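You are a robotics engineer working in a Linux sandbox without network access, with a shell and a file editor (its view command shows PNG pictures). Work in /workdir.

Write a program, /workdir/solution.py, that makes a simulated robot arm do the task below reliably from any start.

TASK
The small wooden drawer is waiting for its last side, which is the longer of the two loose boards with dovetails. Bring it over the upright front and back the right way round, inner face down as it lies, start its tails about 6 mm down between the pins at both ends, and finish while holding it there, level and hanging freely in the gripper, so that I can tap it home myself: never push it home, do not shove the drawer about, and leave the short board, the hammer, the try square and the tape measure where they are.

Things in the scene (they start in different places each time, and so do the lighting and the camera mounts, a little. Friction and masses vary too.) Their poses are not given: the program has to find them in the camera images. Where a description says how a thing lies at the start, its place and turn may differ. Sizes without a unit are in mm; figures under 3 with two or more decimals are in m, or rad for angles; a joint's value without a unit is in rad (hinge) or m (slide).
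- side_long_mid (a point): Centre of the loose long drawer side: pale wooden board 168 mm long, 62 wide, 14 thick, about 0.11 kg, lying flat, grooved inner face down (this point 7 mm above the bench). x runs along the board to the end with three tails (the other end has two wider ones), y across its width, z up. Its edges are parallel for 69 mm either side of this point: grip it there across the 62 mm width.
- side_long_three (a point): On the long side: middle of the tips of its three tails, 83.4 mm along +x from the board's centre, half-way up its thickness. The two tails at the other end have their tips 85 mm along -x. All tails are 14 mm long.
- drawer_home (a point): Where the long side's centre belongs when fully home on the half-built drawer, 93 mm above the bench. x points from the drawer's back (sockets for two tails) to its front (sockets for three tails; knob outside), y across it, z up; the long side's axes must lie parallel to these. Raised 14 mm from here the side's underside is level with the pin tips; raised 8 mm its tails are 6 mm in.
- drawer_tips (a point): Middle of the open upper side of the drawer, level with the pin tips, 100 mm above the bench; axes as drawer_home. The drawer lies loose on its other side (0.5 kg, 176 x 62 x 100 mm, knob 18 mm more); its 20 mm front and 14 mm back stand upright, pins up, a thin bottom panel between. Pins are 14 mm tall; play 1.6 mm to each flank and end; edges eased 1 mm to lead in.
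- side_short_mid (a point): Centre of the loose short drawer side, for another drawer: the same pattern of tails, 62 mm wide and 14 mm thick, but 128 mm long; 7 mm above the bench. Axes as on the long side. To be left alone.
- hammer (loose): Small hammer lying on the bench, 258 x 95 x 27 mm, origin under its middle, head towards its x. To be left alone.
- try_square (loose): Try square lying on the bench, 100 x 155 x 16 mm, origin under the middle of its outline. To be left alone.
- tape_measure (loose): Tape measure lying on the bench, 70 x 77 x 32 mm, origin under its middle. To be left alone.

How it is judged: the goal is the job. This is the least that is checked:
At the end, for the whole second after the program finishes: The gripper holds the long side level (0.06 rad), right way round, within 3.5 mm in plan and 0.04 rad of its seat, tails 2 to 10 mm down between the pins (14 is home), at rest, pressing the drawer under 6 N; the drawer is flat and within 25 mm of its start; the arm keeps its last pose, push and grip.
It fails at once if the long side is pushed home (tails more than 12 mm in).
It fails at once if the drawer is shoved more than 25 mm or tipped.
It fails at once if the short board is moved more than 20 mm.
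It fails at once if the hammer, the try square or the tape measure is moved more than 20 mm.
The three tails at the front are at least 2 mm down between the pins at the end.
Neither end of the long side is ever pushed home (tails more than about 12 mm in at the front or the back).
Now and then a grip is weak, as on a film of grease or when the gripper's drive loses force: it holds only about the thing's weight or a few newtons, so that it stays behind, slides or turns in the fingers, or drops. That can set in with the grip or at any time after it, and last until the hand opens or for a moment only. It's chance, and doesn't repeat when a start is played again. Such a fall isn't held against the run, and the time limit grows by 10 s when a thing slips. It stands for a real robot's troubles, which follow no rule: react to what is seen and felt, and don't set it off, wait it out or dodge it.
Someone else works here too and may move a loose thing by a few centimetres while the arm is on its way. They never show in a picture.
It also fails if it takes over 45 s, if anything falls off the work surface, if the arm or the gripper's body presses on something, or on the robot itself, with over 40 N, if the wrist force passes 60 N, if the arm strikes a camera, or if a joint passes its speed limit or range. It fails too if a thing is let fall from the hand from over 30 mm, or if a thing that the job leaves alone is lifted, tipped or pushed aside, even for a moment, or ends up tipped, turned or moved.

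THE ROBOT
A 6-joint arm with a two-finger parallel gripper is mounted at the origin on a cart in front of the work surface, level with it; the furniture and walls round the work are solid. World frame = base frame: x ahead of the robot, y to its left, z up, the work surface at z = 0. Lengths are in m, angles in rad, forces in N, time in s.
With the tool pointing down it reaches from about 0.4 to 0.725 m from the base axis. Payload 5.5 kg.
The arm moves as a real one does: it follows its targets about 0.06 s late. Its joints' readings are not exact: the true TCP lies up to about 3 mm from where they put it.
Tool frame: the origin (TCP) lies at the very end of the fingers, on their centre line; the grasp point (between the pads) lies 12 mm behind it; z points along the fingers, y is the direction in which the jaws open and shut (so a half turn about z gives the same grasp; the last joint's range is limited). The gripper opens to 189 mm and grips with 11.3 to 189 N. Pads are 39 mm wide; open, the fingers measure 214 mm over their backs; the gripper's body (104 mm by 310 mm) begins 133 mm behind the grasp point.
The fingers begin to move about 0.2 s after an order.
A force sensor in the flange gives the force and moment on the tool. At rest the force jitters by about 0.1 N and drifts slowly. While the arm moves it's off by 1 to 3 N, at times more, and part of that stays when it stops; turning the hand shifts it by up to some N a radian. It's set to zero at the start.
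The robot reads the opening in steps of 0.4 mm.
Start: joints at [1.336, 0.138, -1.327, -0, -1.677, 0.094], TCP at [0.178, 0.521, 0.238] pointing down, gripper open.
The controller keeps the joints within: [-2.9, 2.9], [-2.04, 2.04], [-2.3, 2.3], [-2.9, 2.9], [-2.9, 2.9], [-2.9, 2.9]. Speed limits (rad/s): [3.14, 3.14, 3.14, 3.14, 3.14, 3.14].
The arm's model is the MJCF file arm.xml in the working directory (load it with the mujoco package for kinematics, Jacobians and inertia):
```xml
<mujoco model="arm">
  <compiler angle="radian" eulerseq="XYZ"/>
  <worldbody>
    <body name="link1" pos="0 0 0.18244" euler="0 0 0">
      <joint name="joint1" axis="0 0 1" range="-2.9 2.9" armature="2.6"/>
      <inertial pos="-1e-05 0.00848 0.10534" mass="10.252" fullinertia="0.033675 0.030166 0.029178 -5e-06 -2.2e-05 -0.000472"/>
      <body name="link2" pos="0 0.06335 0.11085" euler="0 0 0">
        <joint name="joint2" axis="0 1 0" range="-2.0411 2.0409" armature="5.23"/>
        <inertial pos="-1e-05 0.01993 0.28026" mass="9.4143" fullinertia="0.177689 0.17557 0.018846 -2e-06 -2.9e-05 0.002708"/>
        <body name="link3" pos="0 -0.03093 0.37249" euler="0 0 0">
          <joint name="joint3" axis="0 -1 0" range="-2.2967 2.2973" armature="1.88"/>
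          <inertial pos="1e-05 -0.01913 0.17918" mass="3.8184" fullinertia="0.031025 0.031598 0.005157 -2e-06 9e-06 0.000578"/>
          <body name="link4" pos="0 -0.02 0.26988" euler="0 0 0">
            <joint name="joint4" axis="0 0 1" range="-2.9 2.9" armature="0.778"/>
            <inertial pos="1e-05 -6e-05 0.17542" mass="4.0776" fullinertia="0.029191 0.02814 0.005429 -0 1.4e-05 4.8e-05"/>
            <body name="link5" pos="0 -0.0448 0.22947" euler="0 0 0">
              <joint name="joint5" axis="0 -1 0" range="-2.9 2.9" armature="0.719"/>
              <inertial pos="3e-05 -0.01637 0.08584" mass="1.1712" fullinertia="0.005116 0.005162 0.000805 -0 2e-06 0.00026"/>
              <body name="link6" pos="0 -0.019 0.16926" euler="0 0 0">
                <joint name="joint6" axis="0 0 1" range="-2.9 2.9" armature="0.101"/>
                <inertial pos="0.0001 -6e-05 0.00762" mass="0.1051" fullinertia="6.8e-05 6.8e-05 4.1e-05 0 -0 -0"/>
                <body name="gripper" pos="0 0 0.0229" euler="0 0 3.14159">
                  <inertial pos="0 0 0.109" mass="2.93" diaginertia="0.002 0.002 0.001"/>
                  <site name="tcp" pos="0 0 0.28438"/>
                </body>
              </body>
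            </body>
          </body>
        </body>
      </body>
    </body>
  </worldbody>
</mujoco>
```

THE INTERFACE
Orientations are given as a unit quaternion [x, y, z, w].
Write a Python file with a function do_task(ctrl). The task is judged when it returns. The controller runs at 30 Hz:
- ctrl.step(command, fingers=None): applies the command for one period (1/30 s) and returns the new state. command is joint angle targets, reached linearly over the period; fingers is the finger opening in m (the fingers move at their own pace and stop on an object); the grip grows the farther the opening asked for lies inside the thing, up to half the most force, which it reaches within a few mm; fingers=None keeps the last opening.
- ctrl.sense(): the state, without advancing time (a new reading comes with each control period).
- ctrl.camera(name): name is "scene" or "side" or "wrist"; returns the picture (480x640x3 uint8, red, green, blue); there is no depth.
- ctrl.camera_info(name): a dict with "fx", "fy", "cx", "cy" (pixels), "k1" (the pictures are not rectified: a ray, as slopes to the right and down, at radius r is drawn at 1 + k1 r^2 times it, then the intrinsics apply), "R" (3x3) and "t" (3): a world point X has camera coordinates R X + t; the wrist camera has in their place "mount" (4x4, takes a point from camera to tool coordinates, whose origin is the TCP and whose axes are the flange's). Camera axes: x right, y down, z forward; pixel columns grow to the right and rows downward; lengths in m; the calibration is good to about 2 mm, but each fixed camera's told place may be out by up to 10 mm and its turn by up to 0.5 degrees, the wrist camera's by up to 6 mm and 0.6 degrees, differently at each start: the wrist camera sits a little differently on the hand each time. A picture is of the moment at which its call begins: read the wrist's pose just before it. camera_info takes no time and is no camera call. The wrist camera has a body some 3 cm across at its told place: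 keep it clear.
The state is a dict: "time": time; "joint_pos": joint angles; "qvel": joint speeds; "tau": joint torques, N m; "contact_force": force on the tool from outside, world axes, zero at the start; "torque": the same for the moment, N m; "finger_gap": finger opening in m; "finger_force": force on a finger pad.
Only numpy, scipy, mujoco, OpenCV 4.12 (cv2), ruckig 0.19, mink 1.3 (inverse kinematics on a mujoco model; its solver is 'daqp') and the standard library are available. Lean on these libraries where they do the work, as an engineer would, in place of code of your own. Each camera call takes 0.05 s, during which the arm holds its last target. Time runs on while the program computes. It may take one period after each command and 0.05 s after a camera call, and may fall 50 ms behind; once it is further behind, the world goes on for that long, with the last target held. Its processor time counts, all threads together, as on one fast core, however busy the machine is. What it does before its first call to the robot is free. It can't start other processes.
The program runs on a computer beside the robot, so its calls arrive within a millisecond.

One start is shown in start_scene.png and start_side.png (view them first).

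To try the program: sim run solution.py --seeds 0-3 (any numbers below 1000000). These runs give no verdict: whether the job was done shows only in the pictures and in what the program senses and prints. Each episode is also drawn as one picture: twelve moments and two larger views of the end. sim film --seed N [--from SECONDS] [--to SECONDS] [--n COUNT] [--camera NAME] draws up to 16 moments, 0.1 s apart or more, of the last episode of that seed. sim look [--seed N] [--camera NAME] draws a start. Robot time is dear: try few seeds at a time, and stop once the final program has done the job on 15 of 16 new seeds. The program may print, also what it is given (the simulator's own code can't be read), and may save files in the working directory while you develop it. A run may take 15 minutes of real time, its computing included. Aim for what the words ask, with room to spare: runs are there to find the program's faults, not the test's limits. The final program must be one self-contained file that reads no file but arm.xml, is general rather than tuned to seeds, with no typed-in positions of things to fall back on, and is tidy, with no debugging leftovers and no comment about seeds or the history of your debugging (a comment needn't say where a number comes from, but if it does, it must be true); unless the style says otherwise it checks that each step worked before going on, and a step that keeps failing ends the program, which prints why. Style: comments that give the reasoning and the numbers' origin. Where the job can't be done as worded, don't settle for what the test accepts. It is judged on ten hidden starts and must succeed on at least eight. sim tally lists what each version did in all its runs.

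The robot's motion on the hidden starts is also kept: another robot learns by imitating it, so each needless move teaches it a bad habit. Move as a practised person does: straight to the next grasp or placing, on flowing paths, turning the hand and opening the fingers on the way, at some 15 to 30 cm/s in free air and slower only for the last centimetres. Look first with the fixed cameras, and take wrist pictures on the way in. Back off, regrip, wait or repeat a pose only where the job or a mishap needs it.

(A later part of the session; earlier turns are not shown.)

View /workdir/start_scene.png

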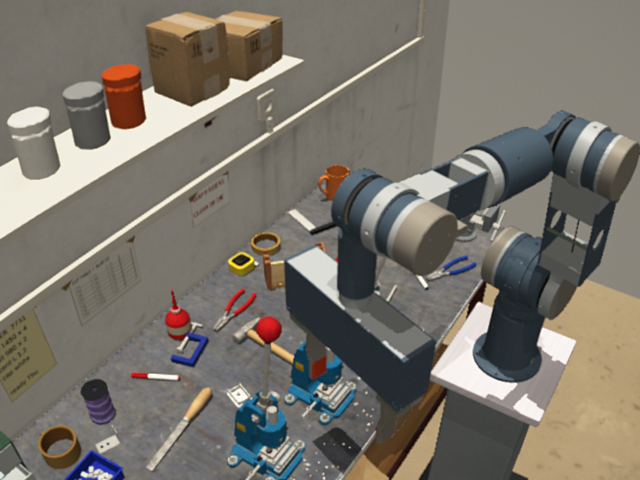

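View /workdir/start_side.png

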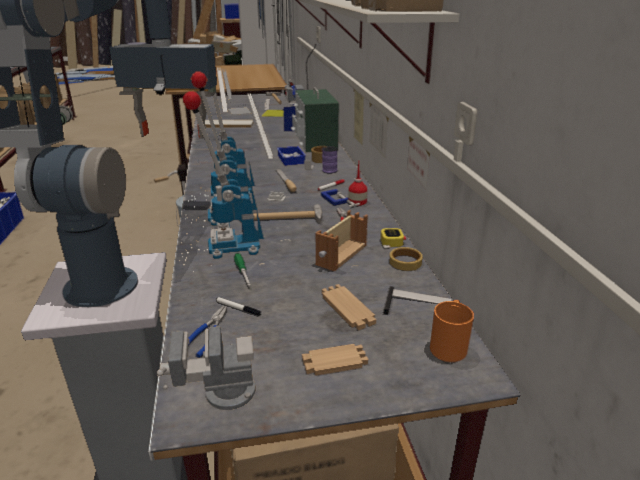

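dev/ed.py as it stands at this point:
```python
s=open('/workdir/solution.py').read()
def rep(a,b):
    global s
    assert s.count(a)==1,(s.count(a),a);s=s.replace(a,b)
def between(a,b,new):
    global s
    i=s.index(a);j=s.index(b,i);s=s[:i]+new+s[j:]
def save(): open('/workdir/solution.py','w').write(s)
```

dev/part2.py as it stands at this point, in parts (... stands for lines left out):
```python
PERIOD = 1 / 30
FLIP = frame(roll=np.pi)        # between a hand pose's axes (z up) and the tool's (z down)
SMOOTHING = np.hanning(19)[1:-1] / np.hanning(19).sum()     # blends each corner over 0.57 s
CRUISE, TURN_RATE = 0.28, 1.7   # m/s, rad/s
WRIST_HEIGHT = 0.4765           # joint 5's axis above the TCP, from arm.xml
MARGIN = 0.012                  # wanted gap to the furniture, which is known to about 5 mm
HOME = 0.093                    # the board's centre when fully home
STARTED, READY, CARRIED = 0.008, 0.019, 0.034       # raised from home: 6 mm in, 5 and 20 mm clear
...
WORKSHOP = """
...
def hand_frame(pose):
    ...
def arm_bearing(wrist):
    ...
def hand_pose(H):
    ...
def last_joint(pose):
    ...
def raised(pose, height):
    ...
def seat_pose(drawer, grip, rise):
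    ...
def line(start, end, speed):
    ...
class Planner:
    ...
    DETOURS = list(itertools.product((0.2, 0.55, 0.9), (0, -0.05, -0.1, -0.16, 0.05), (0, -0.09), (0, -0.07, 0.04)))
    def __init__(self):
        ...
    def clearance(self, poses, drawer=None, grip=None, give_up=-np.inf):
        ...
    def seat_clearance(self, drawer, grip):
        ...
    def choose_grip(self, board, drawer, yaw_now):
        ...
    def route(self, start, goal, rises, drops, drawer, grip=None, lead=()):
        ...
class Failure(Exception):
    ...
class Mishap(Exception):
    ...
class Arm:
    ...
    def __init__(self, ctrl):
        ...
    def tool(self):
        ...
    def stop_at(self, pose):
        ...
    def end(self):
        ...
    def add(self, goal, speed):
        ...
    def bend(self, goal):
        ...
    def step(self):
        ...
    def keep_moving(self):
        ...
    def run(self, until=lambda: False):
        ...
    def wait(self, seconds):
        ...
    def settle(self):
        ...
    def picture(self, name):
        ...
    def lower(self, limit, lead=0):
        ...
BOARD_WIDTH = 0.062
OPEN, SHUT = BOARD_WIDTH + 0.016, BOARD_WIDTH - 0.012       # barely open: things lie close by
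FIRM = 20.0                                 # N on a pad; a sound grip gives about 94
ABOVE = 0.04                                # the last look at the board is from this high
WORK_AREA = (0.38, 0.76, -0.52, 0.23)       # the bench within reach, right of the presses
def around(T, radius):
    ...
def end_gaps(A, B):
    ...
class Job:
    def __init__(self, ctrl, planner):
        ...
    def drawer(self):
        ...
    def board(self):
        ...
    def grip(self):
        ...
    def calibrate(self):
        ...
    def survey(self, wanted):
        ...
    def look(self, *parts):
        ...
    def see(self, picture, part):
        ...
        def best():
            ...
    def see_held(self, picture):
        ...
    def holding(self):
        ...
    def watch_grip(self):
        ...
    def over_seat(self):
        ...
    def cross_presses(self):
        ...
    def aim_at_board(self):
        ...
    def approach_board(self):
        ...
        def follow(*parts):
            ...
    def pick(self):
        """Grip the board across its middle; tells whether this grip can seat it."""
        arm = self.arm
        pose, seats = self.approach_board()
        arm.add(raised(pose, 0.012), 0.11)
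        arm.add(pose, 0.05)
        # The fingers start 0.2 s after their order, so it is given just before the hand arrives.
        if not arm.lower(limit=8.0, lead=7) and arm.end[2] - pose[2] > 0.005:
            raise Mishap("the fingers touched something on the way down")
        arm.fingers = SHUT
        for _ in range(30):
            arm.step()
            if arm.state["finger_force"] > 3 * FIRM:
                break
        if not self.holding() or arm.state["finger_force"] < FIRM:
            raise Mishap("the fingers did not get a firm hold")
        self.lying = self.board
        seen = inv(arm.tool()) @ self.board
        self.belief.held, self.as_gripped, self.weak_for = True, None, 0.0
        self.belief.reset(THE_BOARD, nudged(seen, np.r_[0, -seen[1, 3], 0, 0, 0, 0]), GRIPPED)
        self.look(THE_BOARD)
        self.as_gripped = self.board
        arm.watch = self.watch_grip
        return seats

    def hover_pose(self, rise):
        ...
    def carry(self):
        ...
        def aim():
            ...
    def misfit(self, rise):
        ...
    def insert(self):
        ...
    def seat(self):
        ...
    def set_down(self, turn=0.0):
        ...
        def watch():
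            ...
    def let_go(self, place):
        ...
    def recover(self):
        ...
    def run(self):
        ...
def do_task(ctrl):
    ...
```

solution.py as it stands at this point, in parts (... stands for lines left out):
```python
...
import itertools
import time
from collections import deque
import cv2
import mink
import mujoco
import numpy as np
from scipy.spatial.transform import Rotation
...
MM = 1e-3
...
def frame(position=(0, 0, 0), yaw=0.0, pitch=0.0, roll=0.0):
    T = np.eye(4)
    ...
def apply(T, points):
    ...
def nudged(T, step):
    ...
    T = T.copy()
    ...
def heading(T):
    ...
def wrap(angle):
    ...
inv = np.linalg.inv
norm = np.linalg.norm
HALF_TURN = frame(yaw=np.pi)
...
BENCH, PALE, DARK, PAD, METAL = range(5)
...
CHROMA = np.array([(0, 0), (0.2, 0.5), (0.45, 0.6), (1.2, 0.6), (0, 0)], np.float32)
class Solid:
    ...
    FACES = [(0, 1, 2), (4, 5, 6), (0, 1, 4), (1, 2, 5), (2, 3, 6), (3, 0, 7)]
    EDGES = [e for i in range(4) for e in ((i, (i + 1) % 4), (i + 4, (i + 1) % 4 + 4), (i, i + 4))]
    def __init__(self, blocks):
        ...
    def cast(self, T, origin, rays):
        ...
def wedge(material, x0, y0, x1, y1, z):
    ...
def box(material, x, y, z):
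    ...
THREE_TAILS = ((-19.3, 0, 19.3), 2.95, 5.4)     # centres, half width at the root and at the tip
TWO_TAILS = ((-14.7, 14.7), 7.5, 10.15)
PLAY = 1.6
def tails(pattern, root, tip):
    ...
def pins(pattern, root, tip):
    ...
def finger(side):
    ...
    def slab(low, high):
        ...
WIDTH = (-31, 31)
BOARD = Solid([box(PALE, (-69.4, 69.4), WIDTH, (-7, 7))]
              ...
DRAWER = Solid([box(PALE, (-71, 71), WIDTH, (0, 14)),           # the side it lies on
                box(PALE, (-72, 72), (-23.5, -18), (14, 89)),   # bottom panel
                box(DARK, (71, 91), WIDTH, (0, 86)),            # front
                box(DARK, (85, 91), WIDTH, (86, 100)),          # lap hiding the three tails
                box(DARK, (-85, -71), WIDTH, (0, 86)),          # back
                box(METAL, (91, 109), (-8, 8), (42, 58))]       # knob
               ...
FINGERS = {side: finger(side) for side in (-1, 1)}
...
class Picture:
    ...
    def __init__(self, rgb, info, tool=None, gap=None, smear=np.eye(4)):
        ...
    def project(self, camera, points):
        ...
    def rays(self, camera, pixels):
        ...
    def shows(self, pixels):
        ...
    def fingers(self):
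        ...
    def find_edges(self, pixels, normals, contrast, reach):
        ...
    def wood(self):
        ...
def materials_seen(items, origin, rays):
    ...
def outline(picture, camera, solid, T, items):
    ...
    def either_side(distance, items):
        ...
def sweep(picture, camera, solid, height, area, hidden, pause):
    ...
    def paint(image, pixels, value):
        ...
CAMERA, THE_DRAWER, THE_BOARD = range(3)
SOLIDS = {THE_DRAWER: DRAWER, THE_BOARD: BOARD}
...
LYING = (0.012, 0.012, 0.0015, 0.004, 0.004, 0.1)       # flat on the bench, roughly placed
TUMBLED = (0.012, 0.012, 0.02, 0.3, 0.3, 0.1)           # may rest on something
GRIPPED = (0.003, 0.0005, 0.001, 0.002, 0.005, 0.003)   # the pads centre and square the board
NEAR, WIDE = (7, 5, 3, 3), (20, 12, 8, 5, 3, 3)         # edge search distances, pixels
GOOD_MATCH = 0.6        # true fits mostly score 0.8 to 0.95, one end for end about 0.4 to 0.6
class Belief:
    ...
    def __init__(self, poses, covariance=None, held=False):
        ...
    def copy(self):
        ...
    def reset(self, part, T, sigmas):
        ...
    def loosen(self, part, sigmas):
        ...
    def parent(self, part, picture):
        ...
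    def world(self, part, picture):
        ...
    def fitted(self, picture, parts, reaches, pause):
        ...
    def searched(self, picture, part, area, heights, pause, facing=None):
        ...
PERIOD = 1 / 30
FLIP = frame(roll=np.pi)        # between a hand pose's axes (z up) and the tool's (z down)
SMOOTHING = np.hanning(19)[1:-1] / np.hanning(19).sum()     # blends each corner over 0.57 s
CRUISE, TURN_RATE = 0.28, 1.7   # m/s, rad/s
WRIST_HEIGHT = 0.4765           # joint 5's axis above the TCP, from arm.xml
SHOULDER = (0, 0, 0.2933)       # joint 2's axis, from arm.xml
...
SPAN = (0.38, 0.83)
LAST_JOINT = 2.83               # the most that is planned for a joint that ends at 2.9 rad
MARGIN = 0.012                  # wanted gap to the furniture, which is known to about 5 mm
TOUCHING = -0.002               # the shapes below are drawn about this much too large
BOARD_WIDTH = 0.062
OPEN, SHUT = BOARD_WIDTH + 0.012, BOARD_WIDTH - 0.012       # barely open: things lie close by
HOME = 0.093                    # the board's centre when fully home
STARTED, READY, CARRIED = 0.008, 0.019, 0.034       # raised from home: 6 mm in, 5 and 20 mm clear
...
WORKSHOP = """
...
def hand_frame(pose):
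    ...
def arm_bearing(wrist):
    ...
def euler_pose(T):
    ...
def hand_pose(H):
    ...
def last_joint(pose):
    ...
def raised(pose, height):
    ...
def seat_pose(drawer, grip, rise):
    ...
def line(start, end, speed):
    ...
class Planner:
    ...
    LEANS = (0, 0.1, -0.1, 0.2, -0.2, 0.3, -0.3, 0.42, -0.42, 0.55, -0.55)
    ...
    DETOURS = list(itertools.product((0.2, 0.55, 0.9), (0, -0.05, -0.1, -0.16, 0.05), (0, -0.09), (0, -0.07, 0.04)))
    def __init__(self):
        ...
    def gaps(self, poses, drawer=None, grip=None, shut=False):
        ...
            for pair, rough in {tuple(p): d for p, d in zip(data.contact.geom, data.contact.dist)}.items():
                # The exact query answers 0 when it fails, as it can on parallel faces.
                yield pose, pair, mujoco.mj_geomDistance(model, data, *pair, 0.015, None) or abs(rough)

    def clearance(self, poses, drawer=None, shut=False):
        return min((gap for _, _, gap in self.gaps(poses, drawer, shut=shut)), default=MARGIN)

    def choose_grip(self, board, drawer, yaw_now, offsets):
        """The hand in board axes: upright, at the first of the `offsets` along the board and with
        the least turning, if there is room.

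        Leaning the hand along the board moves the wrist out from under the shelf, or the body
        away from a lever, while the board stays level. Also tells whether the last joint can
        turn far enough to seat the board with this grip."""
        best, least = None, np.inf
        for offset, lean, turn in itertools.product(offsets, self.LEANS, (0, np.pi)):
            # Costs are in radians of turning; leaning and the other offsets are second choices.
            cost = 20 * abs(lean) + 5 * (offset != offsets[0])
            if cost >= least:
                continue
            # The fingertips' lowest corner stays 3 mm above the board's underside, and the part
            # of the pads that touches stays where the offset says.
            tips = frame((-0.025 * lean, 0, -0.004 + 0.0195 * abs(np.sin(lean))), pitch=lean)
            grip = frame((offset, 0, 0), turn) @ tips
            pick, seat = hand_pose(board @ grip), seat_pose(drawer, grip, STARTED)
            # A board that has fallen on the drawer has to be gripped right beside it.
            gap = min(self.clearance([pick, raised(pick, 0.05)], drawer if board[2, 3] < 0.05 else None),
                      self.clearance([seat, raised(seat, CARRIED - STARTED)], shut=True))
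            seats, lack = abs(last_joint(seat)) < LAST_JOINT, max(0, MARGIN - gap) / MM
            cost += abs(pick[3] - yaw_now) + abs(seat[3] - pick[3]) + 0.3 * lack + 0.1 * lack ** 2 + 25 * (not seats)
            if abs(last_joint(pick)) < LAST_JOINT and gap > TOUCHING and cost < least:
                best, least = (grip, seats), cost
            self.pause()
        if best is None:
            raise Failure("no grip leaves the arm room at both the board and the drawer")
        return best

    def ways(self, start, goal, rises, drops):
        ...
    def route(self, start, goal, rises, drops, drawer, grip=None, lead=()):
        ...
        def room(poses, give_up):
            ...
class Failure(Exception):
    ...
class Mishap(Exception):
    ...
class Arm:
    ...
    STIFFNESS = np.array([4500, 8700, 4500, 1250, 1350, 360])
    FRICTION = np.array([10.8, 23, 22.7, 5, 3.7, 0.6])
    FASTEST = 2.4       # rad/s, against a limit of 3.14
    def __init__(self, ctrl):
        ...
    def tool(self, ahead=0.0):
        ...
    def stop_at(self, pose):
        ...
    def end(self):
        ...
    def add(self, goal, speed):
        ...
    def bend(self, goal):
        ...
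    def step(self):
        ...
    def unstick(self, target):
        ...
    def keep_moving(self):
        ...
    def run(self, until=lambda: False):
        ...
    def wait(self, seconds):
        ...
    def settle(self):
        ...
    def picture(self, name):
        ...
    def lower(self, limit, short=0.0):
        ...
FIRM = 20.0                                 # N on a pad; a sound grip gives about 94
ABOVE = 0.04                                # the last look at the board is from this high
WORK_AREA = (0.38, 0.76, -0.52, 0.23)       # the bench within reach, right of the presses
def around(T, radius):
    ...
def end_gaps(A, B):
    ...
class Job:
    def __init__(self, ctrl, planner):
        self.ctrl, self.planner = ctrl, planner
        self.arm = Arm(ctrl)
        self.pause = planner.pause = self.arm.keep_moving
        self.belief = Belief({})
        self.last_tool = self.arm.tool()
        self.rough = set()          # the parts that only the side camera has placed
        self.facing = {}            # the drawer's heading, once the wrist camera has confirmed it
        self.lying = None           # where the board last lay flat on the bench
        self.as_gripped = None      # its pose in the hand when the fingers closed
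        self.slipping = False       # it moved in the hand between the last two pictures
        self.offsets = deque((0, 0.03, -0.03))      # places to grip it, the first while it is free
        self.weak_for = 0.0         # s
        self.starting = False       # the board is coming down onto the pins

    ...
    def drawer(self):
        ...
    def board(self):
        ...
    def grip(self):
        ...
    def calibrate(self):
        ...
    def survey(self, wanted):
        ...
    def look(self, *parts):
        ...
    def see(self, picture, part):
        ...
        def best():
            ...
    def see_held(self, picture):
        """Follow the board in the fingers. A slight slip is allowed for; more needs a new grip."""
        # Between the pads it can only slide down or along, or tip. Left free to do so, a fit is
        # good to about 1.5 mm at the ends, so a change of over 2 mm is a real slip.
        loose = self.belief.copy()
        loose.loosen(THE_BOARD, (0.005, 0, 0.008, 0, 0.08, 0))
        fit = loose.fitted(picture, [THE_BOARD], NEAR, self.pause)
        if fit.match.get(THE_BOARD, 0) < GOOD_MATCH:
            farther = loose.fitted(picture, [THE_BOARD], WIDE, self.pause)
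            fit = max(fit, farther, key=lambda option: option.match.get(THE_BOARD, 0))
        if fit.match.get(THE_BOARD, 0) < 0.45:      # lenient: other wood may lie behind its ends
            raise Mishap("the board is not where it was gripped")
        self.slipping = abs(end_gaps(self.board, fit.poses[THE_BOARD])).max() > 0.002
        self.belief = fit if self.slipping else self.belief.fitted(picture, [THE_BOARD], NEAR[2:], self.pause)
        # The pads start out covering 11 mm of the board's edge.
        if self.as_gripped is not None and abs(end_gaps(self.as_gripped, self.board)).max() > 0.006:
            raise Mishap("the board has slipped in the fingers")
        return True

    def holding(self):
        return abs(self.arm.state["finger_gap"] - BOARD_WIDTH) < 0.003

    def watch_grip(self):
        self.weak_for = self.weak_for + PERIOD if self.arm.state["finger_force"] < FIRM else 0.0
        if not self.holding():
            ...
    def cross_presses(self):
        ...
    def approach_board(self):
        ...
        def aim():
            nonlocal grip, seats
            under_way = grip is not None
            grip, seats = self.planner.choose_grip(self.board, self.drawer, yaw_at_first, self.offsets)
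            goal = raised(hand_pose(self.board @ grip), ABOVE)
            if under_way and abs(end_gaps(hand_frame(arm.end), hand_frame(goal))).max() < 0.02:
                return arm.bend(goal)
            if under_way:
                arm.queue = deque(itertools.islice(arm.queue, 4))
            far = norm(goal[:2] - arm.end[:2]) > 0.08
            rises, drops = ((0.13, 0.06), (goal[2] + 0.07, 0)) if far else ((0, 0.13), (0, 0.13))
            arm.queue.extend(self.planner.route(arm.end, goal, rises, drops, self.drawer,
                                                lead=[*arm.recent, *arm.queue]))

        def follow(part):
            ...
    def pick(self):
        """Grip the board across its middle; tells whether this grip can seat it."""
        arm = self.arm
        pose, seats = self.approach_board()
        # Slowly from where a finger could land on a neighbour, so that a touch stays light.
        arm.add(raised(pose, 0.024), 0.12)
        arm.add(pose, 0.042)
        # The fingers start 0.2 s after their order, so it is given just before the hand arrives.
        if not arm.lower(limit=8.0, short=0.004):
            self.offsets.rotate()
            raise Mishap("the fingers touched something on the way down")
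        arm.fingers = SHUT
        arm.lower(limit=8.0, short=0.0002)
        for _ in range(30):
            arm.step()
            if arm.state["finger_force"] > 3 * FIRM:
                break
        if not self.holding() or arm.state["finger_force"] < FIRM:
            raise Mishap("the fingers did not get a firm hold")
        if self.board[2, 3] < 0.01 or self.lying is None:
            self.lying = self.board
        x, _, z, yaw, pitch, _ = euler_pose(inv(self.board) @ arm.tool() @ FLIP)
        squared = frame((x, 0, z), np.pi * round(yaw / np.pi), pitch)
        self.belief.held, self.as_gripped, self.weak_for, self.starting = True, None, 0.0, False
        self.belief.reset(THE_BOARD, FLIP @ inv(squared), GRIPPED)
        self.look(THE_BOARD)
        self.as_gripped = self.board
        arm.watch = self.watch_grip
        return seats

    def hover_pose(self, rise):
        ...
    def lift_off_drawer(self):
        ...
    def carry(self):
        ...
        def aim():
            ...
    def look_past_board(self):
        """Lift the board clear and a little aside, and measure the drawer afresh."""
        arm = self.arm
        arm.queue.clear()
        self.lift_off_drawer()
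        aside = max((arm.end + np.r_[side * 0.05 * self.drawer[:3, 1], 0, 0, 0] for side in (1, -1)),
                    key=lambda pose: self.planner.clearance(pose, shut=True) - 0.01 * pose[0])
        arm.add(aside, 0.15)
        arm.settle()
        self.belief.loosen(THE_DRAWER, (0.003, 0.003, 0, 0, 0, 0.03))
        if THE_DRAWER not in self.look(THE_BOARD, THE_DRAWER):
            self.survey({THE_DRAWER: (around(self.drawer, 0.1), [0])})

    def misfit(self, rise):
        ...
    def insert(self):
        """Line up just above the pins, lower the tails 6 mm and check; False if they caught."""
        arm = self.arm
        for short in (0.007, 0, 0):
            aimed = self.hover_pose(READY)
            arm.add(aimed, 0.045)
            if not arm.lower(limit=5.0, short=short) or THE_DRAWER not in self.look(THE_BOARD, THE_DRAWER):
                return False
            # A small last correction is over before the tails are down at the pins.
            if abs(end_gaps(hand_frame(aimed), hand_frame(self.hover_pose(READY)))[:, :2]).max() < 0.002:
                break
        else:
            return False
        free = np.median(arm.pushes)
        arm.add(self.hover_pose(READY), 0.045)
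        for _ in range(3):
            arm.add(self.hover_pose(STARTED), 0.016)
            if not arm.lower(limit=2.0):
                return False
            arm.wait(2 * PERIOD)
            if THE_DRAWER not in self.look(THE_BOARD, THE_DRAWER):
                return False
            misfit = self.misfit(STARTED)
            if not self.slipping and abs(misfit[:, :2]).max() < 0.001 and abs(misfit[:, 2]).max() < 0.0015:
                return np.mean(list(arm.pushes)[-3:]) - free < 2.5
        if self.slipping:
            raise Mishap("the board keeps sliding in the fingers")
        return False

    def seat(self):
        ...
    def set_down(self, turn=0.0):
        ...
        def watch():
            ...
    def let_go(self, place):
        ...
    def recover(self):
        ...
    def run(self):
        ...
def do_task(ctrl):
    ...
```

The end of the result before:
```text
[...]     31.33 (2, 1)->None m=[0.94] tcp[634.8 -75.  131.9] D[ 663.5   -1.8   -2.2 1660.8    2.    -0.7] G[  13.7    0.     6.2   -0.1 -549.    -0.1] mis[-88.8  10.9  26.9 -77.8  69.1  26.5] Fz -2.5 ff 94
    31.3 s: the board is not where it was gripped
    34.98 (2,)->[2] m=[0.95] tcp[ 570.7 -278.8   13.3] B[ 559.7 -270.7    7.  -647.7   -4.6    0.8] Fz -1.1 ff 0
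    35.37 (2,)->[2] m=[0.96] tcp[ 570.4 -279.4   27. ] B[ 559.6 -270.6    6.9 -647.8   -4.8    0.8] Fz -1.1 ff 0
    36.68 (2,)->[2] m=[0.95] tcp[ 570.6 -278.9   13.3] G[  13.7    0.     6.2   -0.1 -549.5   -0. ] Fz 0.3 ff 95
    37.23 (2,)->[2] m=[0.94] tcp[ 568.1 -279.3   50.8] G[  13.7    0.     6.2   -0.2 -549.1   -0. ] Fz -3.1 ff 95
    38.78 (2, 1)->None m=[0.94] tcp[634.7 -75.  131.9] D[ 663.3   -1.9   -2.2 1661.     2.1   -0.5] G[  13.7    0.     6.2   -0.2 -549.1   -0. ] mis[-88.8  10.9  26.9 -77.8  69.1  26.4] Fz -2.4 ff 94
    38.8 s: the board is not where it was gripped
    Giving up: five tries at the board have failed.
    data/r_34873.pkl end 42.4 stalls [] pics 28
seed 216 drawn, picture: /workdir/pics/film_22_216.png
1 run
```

```bash
cd /workdir; cat dev/show.py; python dev/show.py 34873:6.97,8.52; cp m.png m1.png; python dev/show.py 91497:3.3,13.2
```

View /workdir/m1.png

```text
import sys;sys.path.insert(0,'/workdir')
from solution import *
import pickle,u
def draw(s,k=1.5):
    im=cv2.resize(s['img'][...,::-1],None,fx=k,fy=k,interpolation=cv2.INTER_CUBIC)
    cv2.putText(im,'%.2f'%s['s']['time'],(5,25),0,.8,(0,255,255),2)
    if 'poses' not in s: return im
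    p=Picture(s['img'],s['info'],u.fk(s['s']['joint_pos']),s['s']['finger_gap']);b=Belief(s['poses'],held=s['held']);cam=b.world(0,p)
    th=[(SOLIDS[q],b.world(q,p)) for q in SOLIDS]
    for so,T in th:
        i,n,c=outline(p,cam,so,T,th+p.fingers())
        if len(i)==0: continue
        px=p.project(cam,apply(T,so.points[i]));m=p.find_edges(px,n,c,2)
        for a,e in zip(px,m): cv2.circle(im,tuple(np.round(((a+.5)*k-.5)*8).astype(int)),8,(0,255,0) if abs(e)<1 else (255,0,255),-1,cv2.LINE_AA,3)
    return im
if __name__=='__main__':
    O=[]
    for a in sys.argv[1:]:
        r,ts=a.split(':');sh,_=pickle.load(open(f'data/r_{r}.pkl','rb'))
        for t in ts.split(','): O.append(draw(min(sh,key=lambda s:abs(s['s']['time']-float(t)))))
    if len(O)%2:O.append(0*O[0])
    cv2.imwrite('m.png',np.vstack([np.hstack(O[k:k+2]) for k in range(0,len(O),2)]))
```

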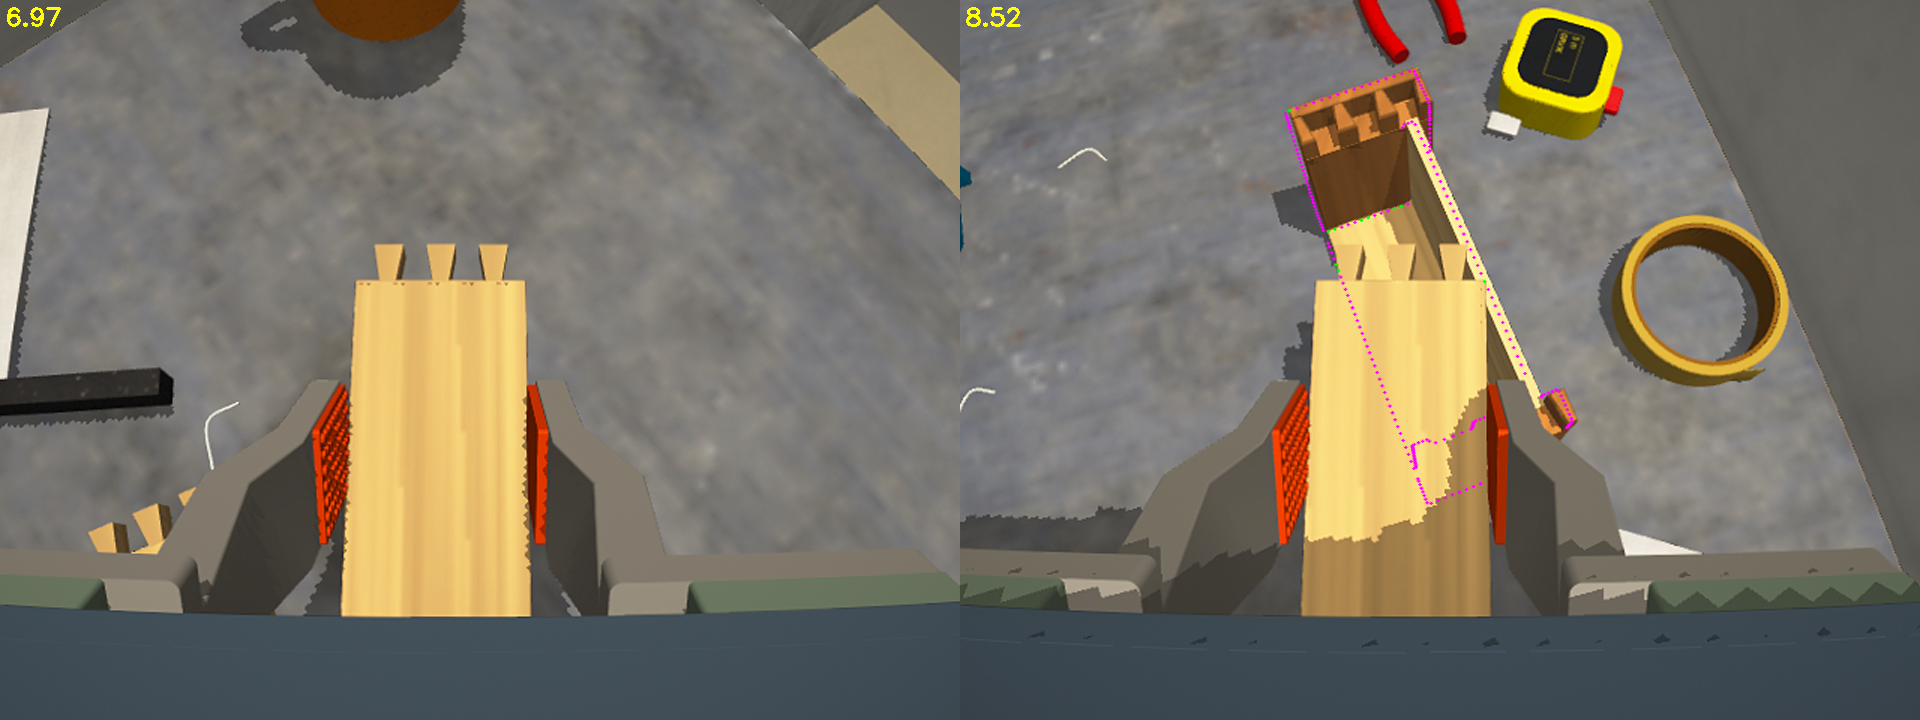

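```bash
cd /workdir; cat > dev/t9.py <<'E'
import sys;sys.path.insert(0,'/workdir')
from solution import *
P=Planner();nm=lambda pr:pr if pr=='span' else '/'.join(P.model.geom(i).name or str(i) for i in pr)
for D,B in [(frame((.6707,.016,0),-1.4568),frame((.4887,-.4588,.007),3.1)),(frame((.67,.05,0),-2.2),frame((.61,-.37,.007),-.6))]:
 for off in (0,.03,-.03):
  print(off)
  for lean in (.3,.42,.48,.55,.62,-.3,-.42,-.48,-.55,-.62):
    g=frame((off-0.025*lean,0,-0.004+0.0195*abs(np.sin(lean))),pitch=lean);pk=hand_pose(B@g);se=seat_pose(D,g,STARTED)
    f=lambda it:sorted({(round(d*1e3),nm(pr)) for _,pr,d in it if d<.01})[:3]
    print(' ',lean,f(P.gaps([pk,raised(pk,.05)],D)),f(P.gaps([se,raised(se,.026)],shut=True)))
E
python dev/t9.py
```

```text
0
  0.3 [] [(-62, '22/shelf'), (-36, '22/shelf'), (-33, '23/shelf')]
  0.42 [] [(-27, '22/shelf'), (-17, '22/shelf'), (4, '23/shelf')]
  0.48 [] [(-3, '22/shelf'), (7, 'wall/body'), (9, '22/shelf')]
  0.55 [] [(5, 'wall/body')]
  0.62 [] [(4, 'wall/body')]
  -0.3 [] [(-31, '22/shelf'), (-5, '22/shelf')]
  -0.42 [(-8, 'span'), (1, 'span')] [(-13, '22/shelf')]
  -0.48 [(-26, 'span'), (-17, 'span')] [(-2, '22/shelf')]
  -0.55 [(-45, 'span'), (-38, 'span')] []
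  -0.62 [(-64, 'span'), (-58, 'span'), (-14, '22/wall')] []
0.03
  0.3 [] [(-52, '22/shelf'), (-36, '22/shelf'), (-20, '23/shelf')]
  0.42 [] [(-3, '22/shelf'), (5, 'wall/body'), (8, '22/shelf')]
  0.48 [] [(4, 'wall/body')]
  0.55 [] [(2, 'wall/body')]
  0.62 [(6, 'anvil/carriages')] [(1, 'wall/body')]
  -0.3 [] [(-31, '22/shelf'), (-6, '22/shelf')]
  -0.42 [] [(-14, '22/shelf')]
  -0.48 [(-1, 'span'), (8, 'span')] [(-2, '22/shelf')]
  -0.55 [(-20, 'span'), (-12, 'span')] []
  -0.62 [(-39, 'span'), (-32, 'span')] []
-0.03
  0.3 [] [(-62, '22/shelf'), (-36, '22/shelf'), (-33, '23/shelf')]
  0.42 [] [(-53, '22/shelf'), (-31, '22/shelf'), (-18, '23/shelf')]
  0.48 [] [(-27, '22/shelf'), (-15, '22/shelf'), (5, '23/shelf')]
  0.55 [] [(3, '22/shelf'), (9, 'wall/body')]
  0.62 [] [(7, 'wall/body')]
  -0.3 [(3, 'span')] [(-30, '22/shelf'), (-5, '22/shelf')]
  -0.42 [(-33, 'span'), (-24, 'span')] [(-12, '22/shelf')]
  -0.48 [(-51, 'span'), (-42, 'span'), (7, '22/wall')] [(0, '22/shelf')]
  -0.55 [(-71, 'span'), (-64, 'span'), (-18, '22/wall')] []
  -0.62 [(-90, 'span'), (-84, 'span'), (-43, '22/wall')] []
0
  0.3 [(-44, 'span'), (-33, 'span')] []
  0.42 [(-89, 'span'), (-79, 'span'), (-28, '22/wall')] []
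  0.48 [(-110, 'span'), (-101, 'span'), (-48, '22/wall')] []
  0.55 [(-134, 'span'), (-126, 'span'), (-71, '22/wall')] []
  0.62 [(-157, 'span'), (-150, 'span'), (-93, '22/wall')] []
  -0.3 [] [(-30, '22/shelf'), (-18, 'wall/body'), (-17, '23/shelf')]
  -0.42 [] [(-33, 'wall/body'), (-13, '22/shelf'), (-13, '23/shelf')]
  -0.48 [] [(-40, 'wall/body'), (-26, 'span'), (-19, 'span')]
  -0.55 [] [(-48, 'wall/body'), (-42, 'span'), (-35, 'span')]
  -0.62 [] [(-57, 'span'), (-55, 'wall/body'), (-51, 'span')]
0.03
  0.3 [(-73, 'span'), (-62, 'span'), (-11, '22/wall')] []
  0.42 [(-118, 'span'), (-109, 'span'), (-53, '22/wall')] []
  0.48 [(-140, 'span'), (-131, 'span'), (-73, '22/wall')] []
  0.55 [(-164, 'span'), (-156, 'span'), (-96, '22/wall')] []
  0.62 [(-186, 'span'), (-180, 'span'), (-118, '22/wall')] []
  -0.3 [] [(-30, '22/shelf'), (-13, '23/shelf'), (-4, '22/shelf')]
  -0.42 [] [(-15, 'wall/body'), (-13, '22/shelf'), (-6, '23/shelf')]
  -0.48 [] [(-22, 'wall/body'), (-3, '23/shelf'), (-3, 'span')]
  -0.55 [] [(-30, 'wall/body'), (-19, 'span'), (-12, 'span')]
  -0.62 [] [(-37, 'wall/body'), (-33, 'span'), (-28, 'span')]
-0.03
  0.3 [(-15, 'span'), (-3, 'span')] [(5, '22/shelf')]
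  0.42 [(-60, 'span'), (-50, 'span'), (-3, '22/wall')] []
  0.48 [(-81, 'span'), (-72, 'span'), (-23, '22/wall')] []
  0.55 [(-105, 'span'), (-96, 'span'), (-46, '22/wall')] []
  0.62 [(-127, 'span'), (-120, 'span'), (-67, '22/wall')] []
  -0.3 [] [(-36, 'wall/body'), (-29, '22/shelf'), (-22, '23/shelf')]
  -0.42 [] [(-51, 'wall/body'), (-34, 'span'), (-27, 'span')]
  -0.48 [] [(-58, 'wall/body'), (-49, 'span'), (-42, 'span')]
  -0.55 [] [(-66, 'wall/body'), (-65, 'span'), (-59, 'span')]
  -0.62 [] [(-81, 'span'), (-75, 'span'), (-73, 'wall/body')]
```

```bash
cd /workdir/dev; python - <<'E'
from ed import *
rep("yaw_now, offsets):","yaw_now, offsets, rough=()):")
rep('''        turn far enough to seat the board with this grip."""''','''        turn far enough to seat the board with this grip. The `rough` parts may still be 10 mm
        out, and get the benefit of that doubt."""''')
between("            gap = min(self.clearance([pick","                best, least = (grip","""            gaps = {THE_BOARD: self.clearance([pick, raised(pick, 0.05)], drawer if board[2, 3] < 0.05 else None),
                    THE_DRAWER: self.clearance([seat, raised(seat, CARRIED - STARTED)], shut=True)}
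            clear = all(gap + 0.01 * (part in rough) > TOUCHING for part, gap in gaps.items())
            seats, lack = abs(last_joint(seat)) < LAST_JOINT, max(0, MARGIN - min(gaps.values())) / MM
            cost += abs(pick[3] - yaw_now) + abs(seat[3] - pick[3]) + 0.3 * lack + 0.1 * lack ** 2 + 25 * (not seats)
            if clear and abs(last_joint(pick)) < LAST_JOINT and cost < least:
""")
rep("yaw_at_first, self.offsets)","yaw_at_first, self.offsets, self.rough)")
between('''        if fit.match.get(THE_BOARD, 0) < GOOD_MATCH:
            farther''','''        self.slipping = abs''','''        if THE_BOARD not in fit.match:      # its ends are in front of the drawer's pale wood
            return False
        if fit.match[THE_BOARD] < GOOD_MATCH:
            farther = loose.fitted(picture, [THE_BOARD], WIDE, self.pause)
            fit = max(fit, farther, key=lambda option: option.match.get(THE_BOARD, 0))
        # One poor fit may be other wood passing behind its ends; two running are not.
        doubted, self.doubtful = self.doubtful, fit.match[THE_BOARD] < 0.5
        if doubted and self.doubtful:
            raise Mishap("the board is not where it was gripped")
        if self.doubtful:
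            return False
''')
rep('''        self.offsets = deque(''','''        self.doubtful = False       # the last picture did not show it where it was held
        self.offsets = deque(''')
rep('''        self.belief.held, self.as_gripped, self.weak_for, self.starting = True, None, 0.0, False
''','''        self.belief.held, self.as_gripped, self.weak_for = True, None, 0.0
        self.starting = self.doubtful = False
''')
rep('''            if not arm.lower(limit=5.0, short=short) or THE_DRAWER not in self.look(THE_BOARD, THE_DRAWER):''','''            if not arm.lower(limit=5.0, short=short) or not self.sees_both():''')
rep('''            if THE_DRAWER not in self.look(THE_BOARD, THE_DRAWER):
                return False
            misfit''','''            if not self.sees_both():
                return False
            misfit''')
rep('''    def holding(self):''','''    def sees_both(self):
        return len(self.look(THE_BOARD, THE_DRAWER)) == 2

    def holding(self):''')
save()
E
cd ..; cat > dev/t10.py <<'E'
# predicted visibility of the held board's ends and of the drawer at READY / STARTED for every grip
import sys;sys.path.insert(0,'/workdir')
from solution import *
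import pickle
sh,_=pickle.load(open('data/r_34873.pkl','rb'));s=[x for x in sh if 'poses' in x][-1];M=s['poses'][0]
D=frame((.55,0,0))
for off,lean,turn in itertools.product((0,.03,-.03),(0,.2,-.2,.3,-.3,.42,-.42,.55,-.55),(0,np.pi)):
    g=frame((off,0,0),turn)@frame((-0.025*lean,0,-0.004+0.0195*abs(np.sin(lean))),pitch=lean);o=[]
    for rise in (READY,STARTED):
        B=D@frame((0,0,HOME+rise));tool=B@g@FLIP;p=Picture(s['img'],s['info'],tool,.062);items=[(DRAWER,D),(BOARD,B)]+p.fingers()
        for so,T in items[:2]:
            i,_,_=outline(p,tool@M,so,T,items);x=so.points[i,0];o.append((int((x>.069).sum()),int((x<-.069).sum())))
    print(off,lean,round(turn),o,'<<<' if min(map(sum,o))<35 else '')
E
python dev/t10.py
```

```text
0 0 0 [(120, 0), (104, 0), (129, 0), (108, 0)] 
0 0 3 [(0, 113), (0, 85), (0, 118), (0, 86)] 
0 0.2 0 [(121, 0), (91, 36), (128, 32), (96, 34)] 
0 0.2 3 [(12, 106), (45, 77), (12, 115), (46, 77)] 
0 -0.2 0 [(33, 0), (94, 0), (36, 0), (92, 0)] <<<
0 -0.2 3 [(0, 39), (0, 69), (0, 42), (0, 65)] 
0 0.3 0 [(119, 0), (84, 57), (128, 30), (65, 56)] 
0 0.3 3 [(0, 105), (56, 73), (20, 114), (63, 75)] 
0 -0.3 0 [(31, 0), (96, 0), (35, 0), (96, 0)] <<<
0 -0.3 3 [(0, 35), (0, 74), (0, 40), (0, 74)] 
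0 0.42 0 [(115, 0), (73, 53), (124, 24), (58, 51)] 
0 0.42 3 [(0, 107), (58, 70), (18, 114), (57, 71)] 
0 -0.42 0 [(29, 0), (97, 0), (33, 0), (97, 0)] <<<
0 -0.42 3 [(0, 30), (0, 75), (0, 37), (0, 74)] <<<
0 0.55 0 [(96, 0), (61, 48), (108, 15), (43, 48)] 
0 0.55 3 [(0, 105), (51, 68), (16, 110), (51, 69)] 
0 -0.55 0 [(21, 0), (97, 0), (34, 0), (97, 0)] <<<
0 -0.55 3 [(0, 28), (0, 71), (0, 35), (0, 71)] <<<
0.03 0 0 [(122, 0), (102, 0), (127, 0), (103, 0)] 
0.03 0 3 [(17, 54), (85, 68), (34, 59), (85, 67)] 
0.03 0.2 0 [(117, 0), (84, 0), (128, 0), (65, 0)] 
0.03 0.2 3 [(13, 110), (76, 84), (24, 117), (58, 85)] 
0.03 -0.2 0 [(63, 0), (99, 0), (69, 0), (98, 0)] 
0.03 -0.2 3 [(29, 36), (99, 75), (16, 39), (104, 74)] 
0.03 0.3 0 [(115, 0), (73, 0), (127, 0), (58, 0)] 
0.03 0.3 3 [(12, 87), (72, 79), (22, 109), (72, 77)] 
0.03 -0.3 0 [(33, 0), (94, 0), (40, 0), (93, 0)] <<<
0.03 -0.3 3 [(14, 32), (68, 75), (14, 36), (68, 74)] 
0.03 0.42 0 [(115, 0), (63, 26), (122, 21), (47, 25)] 
0.03 0.42 3 [(0, 59), (63, 76), (20, 73), (62, 75)] 
0.03 -0.42 0 [(31, 0), (96, 0), (34, 0), (96, 0)] <<<
0.03 -0.42 3 [(12, 28), (43, 71), (11, 35), (43, 71)] 
0.03 0.55 0 [(142, 0), (49, 44), (134, 0), (36, 40)] 
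0.03 0.55 3 [(0, 55), (58, 72), (18, 67), (56, 70)] 
0.03 -0.55 0 [(29, 0), (97, 0), (33, 0), (97, 0)] <<<
0.03 -0.55 3 [(43, 25), (29, 68), (46, 39), (24, 68)] 
-0.03 0 0 [(49, 23), (96, 68), (54, 40), (95, 68)] 
-0.03 0 3 [(0, 107), (0, 81), (0, 110), (0, 79)] 
-0.03 0.2 0 [(119, 0), (96, 61), (128, 38), (98, 61)] 
-0.03 0.2 3 [(0, 111), (0, 74), (0, 120), (0, 74)] 
-0.03 -0.2 0 [(31, 32), (96, 72), (33, 35), (96, 69)] 
-0.03 -0.2 3 [(0, 66), (0, 75), (0, 72), (0, 75)] 
-0.03 0.3 0 [(86, 0), (99, 62), (92, 35), (102, 60)] 
-0.03 0.3 3 [(0, 107), (0, 74), (0, 115), (0, 78)] 
-0.03 -0.3 0 [(29, 34), (98, 41), (33, 28), (98, 40)] 
-0.03 -0.3 3 [(0, 39), (0, 68), (0, 46), (0, 67)] 
-0.03 0.42 0 [(67, 0), (85, 58), (78, 27), (70, 55)] 
-0.03 0.42 3 [(0, 105), (57, 67), (18, 111), (55, 69)] 
-0.03 -0.42 0 [(21, 12), (95, 27), (34, 11), (97, 27)] <<<
-0.03 -0.42 3 [(0, 36), (0, 75), (0, 40), (0, 74)] 
-0.03 0.55 0 [(54, 0), (77, 49), (73, 21), (58, 49)] 
-0.03 0.55 3 [(0, 116), (51, 42), (14, 109), (51, 63)] 
-0.03 -0.55 0 [(19, 37), (90, 21), (34, 41), (90, 15)] 
-0.03 -0.55 3 [(0, 30), (0, 75), (0, 37), (0, 74)] <<<
```

```bash
cd /workdir; cat dev/u.py | head -30; python - <<'E'
import sys;sys.path[:0]=['/workdir','/workdir/dev']
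from solution import *
import pickle,u
np.set_printoptions(precision=3,suppress=True)
sh,_=pickle.load(open('data/r_34873.pkl','rb'))
for t in (6.97,8.52):
    s=min(sh,key=lambda s:abs(s['s']['time']-t));print(s.keys(),s['s']['time'],s['held'])
    p=Picture(s['img'],s['info'],u.fk(s['s']['joint_pos']),s['s']['finger_gap']);b=Belief(s['poses'],held=s['held']);cam=b.world(0,p)
    print(s['poses'][2],b.world(2,p),cam, p.project(cam,apply(b.world(2,p),BOARD.centres)))
E
```

```text
import pickle,glob,numpy as np,cv2,mujoco
def proj(info,X,R=None,t=None):
    R=info['R'] if R is None else R; t=info['t'] if t is None else t
    P=np.asarray(X)@R.T+t; s=P[...,:2]/P[...,2:]; s=s*(1+info['k1']*(s**2).sum(-1,keepdims=True))
    return s*[info['fx'],info['fy']]+[info['cx'],info['cy']]
def ray(info,uv):
    d=(np.array(uv,float)-[info['cx'],info['cy']])/[info['fx'],info['fy']]; s=d.copy()
    for _ in range(20): s=d/(1+info['k1']*(s@s))
    v=info['R'].T@np.r_[s,1]; return -info['R'].T@info['t'],v/np.linalg.norm(v)
def tri(rs):
    A=sum(np.eye(3)-np.outer(v,v) for o,v in rs); b=sum((np.eye(3)-np.outer(v,v))@o for o,v in rs); return np.linalg.solve(A,b)
def onz(info,uv,z=0):
    o,v=ray(info,uv); return o+v*(z-o[2])/v[2]
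_m=mujoco.MjModel.from_xml_path('/workdir/arm.xml');_d=mujoco.MjData(_m)
def fk(q):
    _d.qpos[:]=q;mujoco.mj_kinematics(_m,_d);T=np.eye(4);T[:3,3]=_d.site_xpos[0];T[:3,:3]=_d.site_xmat[0].reshape(3,3);return T
def winfo(s):
    i=dict(s['info'])
    if 'mount' in i:
        T=np.linalg.inv(fk(s['s']['joint_pos'])@i['mount']);i['R']=T[:3,:3];i['t']=T[:3,3]
    return i
def crop(img,x,y,w,h,k,grid=True):
    c=cv2.resize(img[y:y+h,x:x+w,::-1],None,fx=k,fy=k,interpolation=cv2.INTER_CUBIC)
    if grid:
        for u in range((x//10+1)*10,x+w,10): cv2.putText(c,str(u),(int((u-x+.5)*k)-12,12),0,.4,(255,255,0),1);cv2.line(c,(int((u-x+.5)*k),14),(int((u-x+.5)*k),22),(255,255,0))
        for v in range((y//10+1)*10,y+h,10): cv2.putText(c,str(v),(0,int((v-y+.5)*k)+4),0,.4,(255,255,0),1);cv2.line(c,(26,int((v-y+.5)*k)),(34,int((v-y+.5)*k)),(255,255,0))
    return c
dict_keys(['cam', 's', 'img', 'info', 'poses', 'held']) 6.9667 True
[[ 0.796  0.605 -0.001  0.56 ]
 [-0.605  0.796  0.001 -0.27 ]
 [ 0.001 -0.     1.     0.007]
 [ 0.     0.     0.     1.   ]] [[ 0.909 -0.07   0.412  1.115]
 [ 0.071 -0.945 -0.318 -0.354]
 [ 0.411  0.318 -0.854  0.335]
 [ 0.     0.     0.     1.   ]] [[-0.606 -0.766  0.216  0.521]
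 [-0.795  0.581 -0.173 -0.259]
 [ 0.007 -0.277 -0.961  0.31 ]
 [ 0.     0.     0.     1.   ]] [[ -738.994 -1687.486]
 [-1126.166 -2122.132]
 [-1102.099 -2239.585]
 [-1076.586 -2364.097]
 [ -484.211 -1209.594]
 [ -433.674 -1316.86 ]]
dict_keys(['cam', 's', 'img', 'info', 'poses', 'held']) 8.5167 True
[[ 0.796  0.605 -0.001  0.56 ]
 [-0.605  0.796  0.001 -0.27 ]
 [ 0.001 -0.     1.     0.007]
 [ 0.     0.     0.     1.   ]] [[-0.393  0.907  0.149  0.509]
 [ 0.821  0.274  0.501  0.462]
 [ 0.414  0.319 -0.853  0.418]
 [ 0.     0.     0.     1.   ]] [[ 0.96  -0.267  0.084  0.633]
 [-0.28  -0.922  0.266 -0.126]
 [ 0.006 -0.279 -0.96   0.391]
 [ 0.     0.     0.     1.   ]] [[ -738.994 -1687.486]
 [-1126.166 -2122.132]
 [-1102.099 -2239.585]
 [-1076.586 -2364.097]
 [ -484.211 -1209.594]
 [ -433.674 -1316.86 ]]
```

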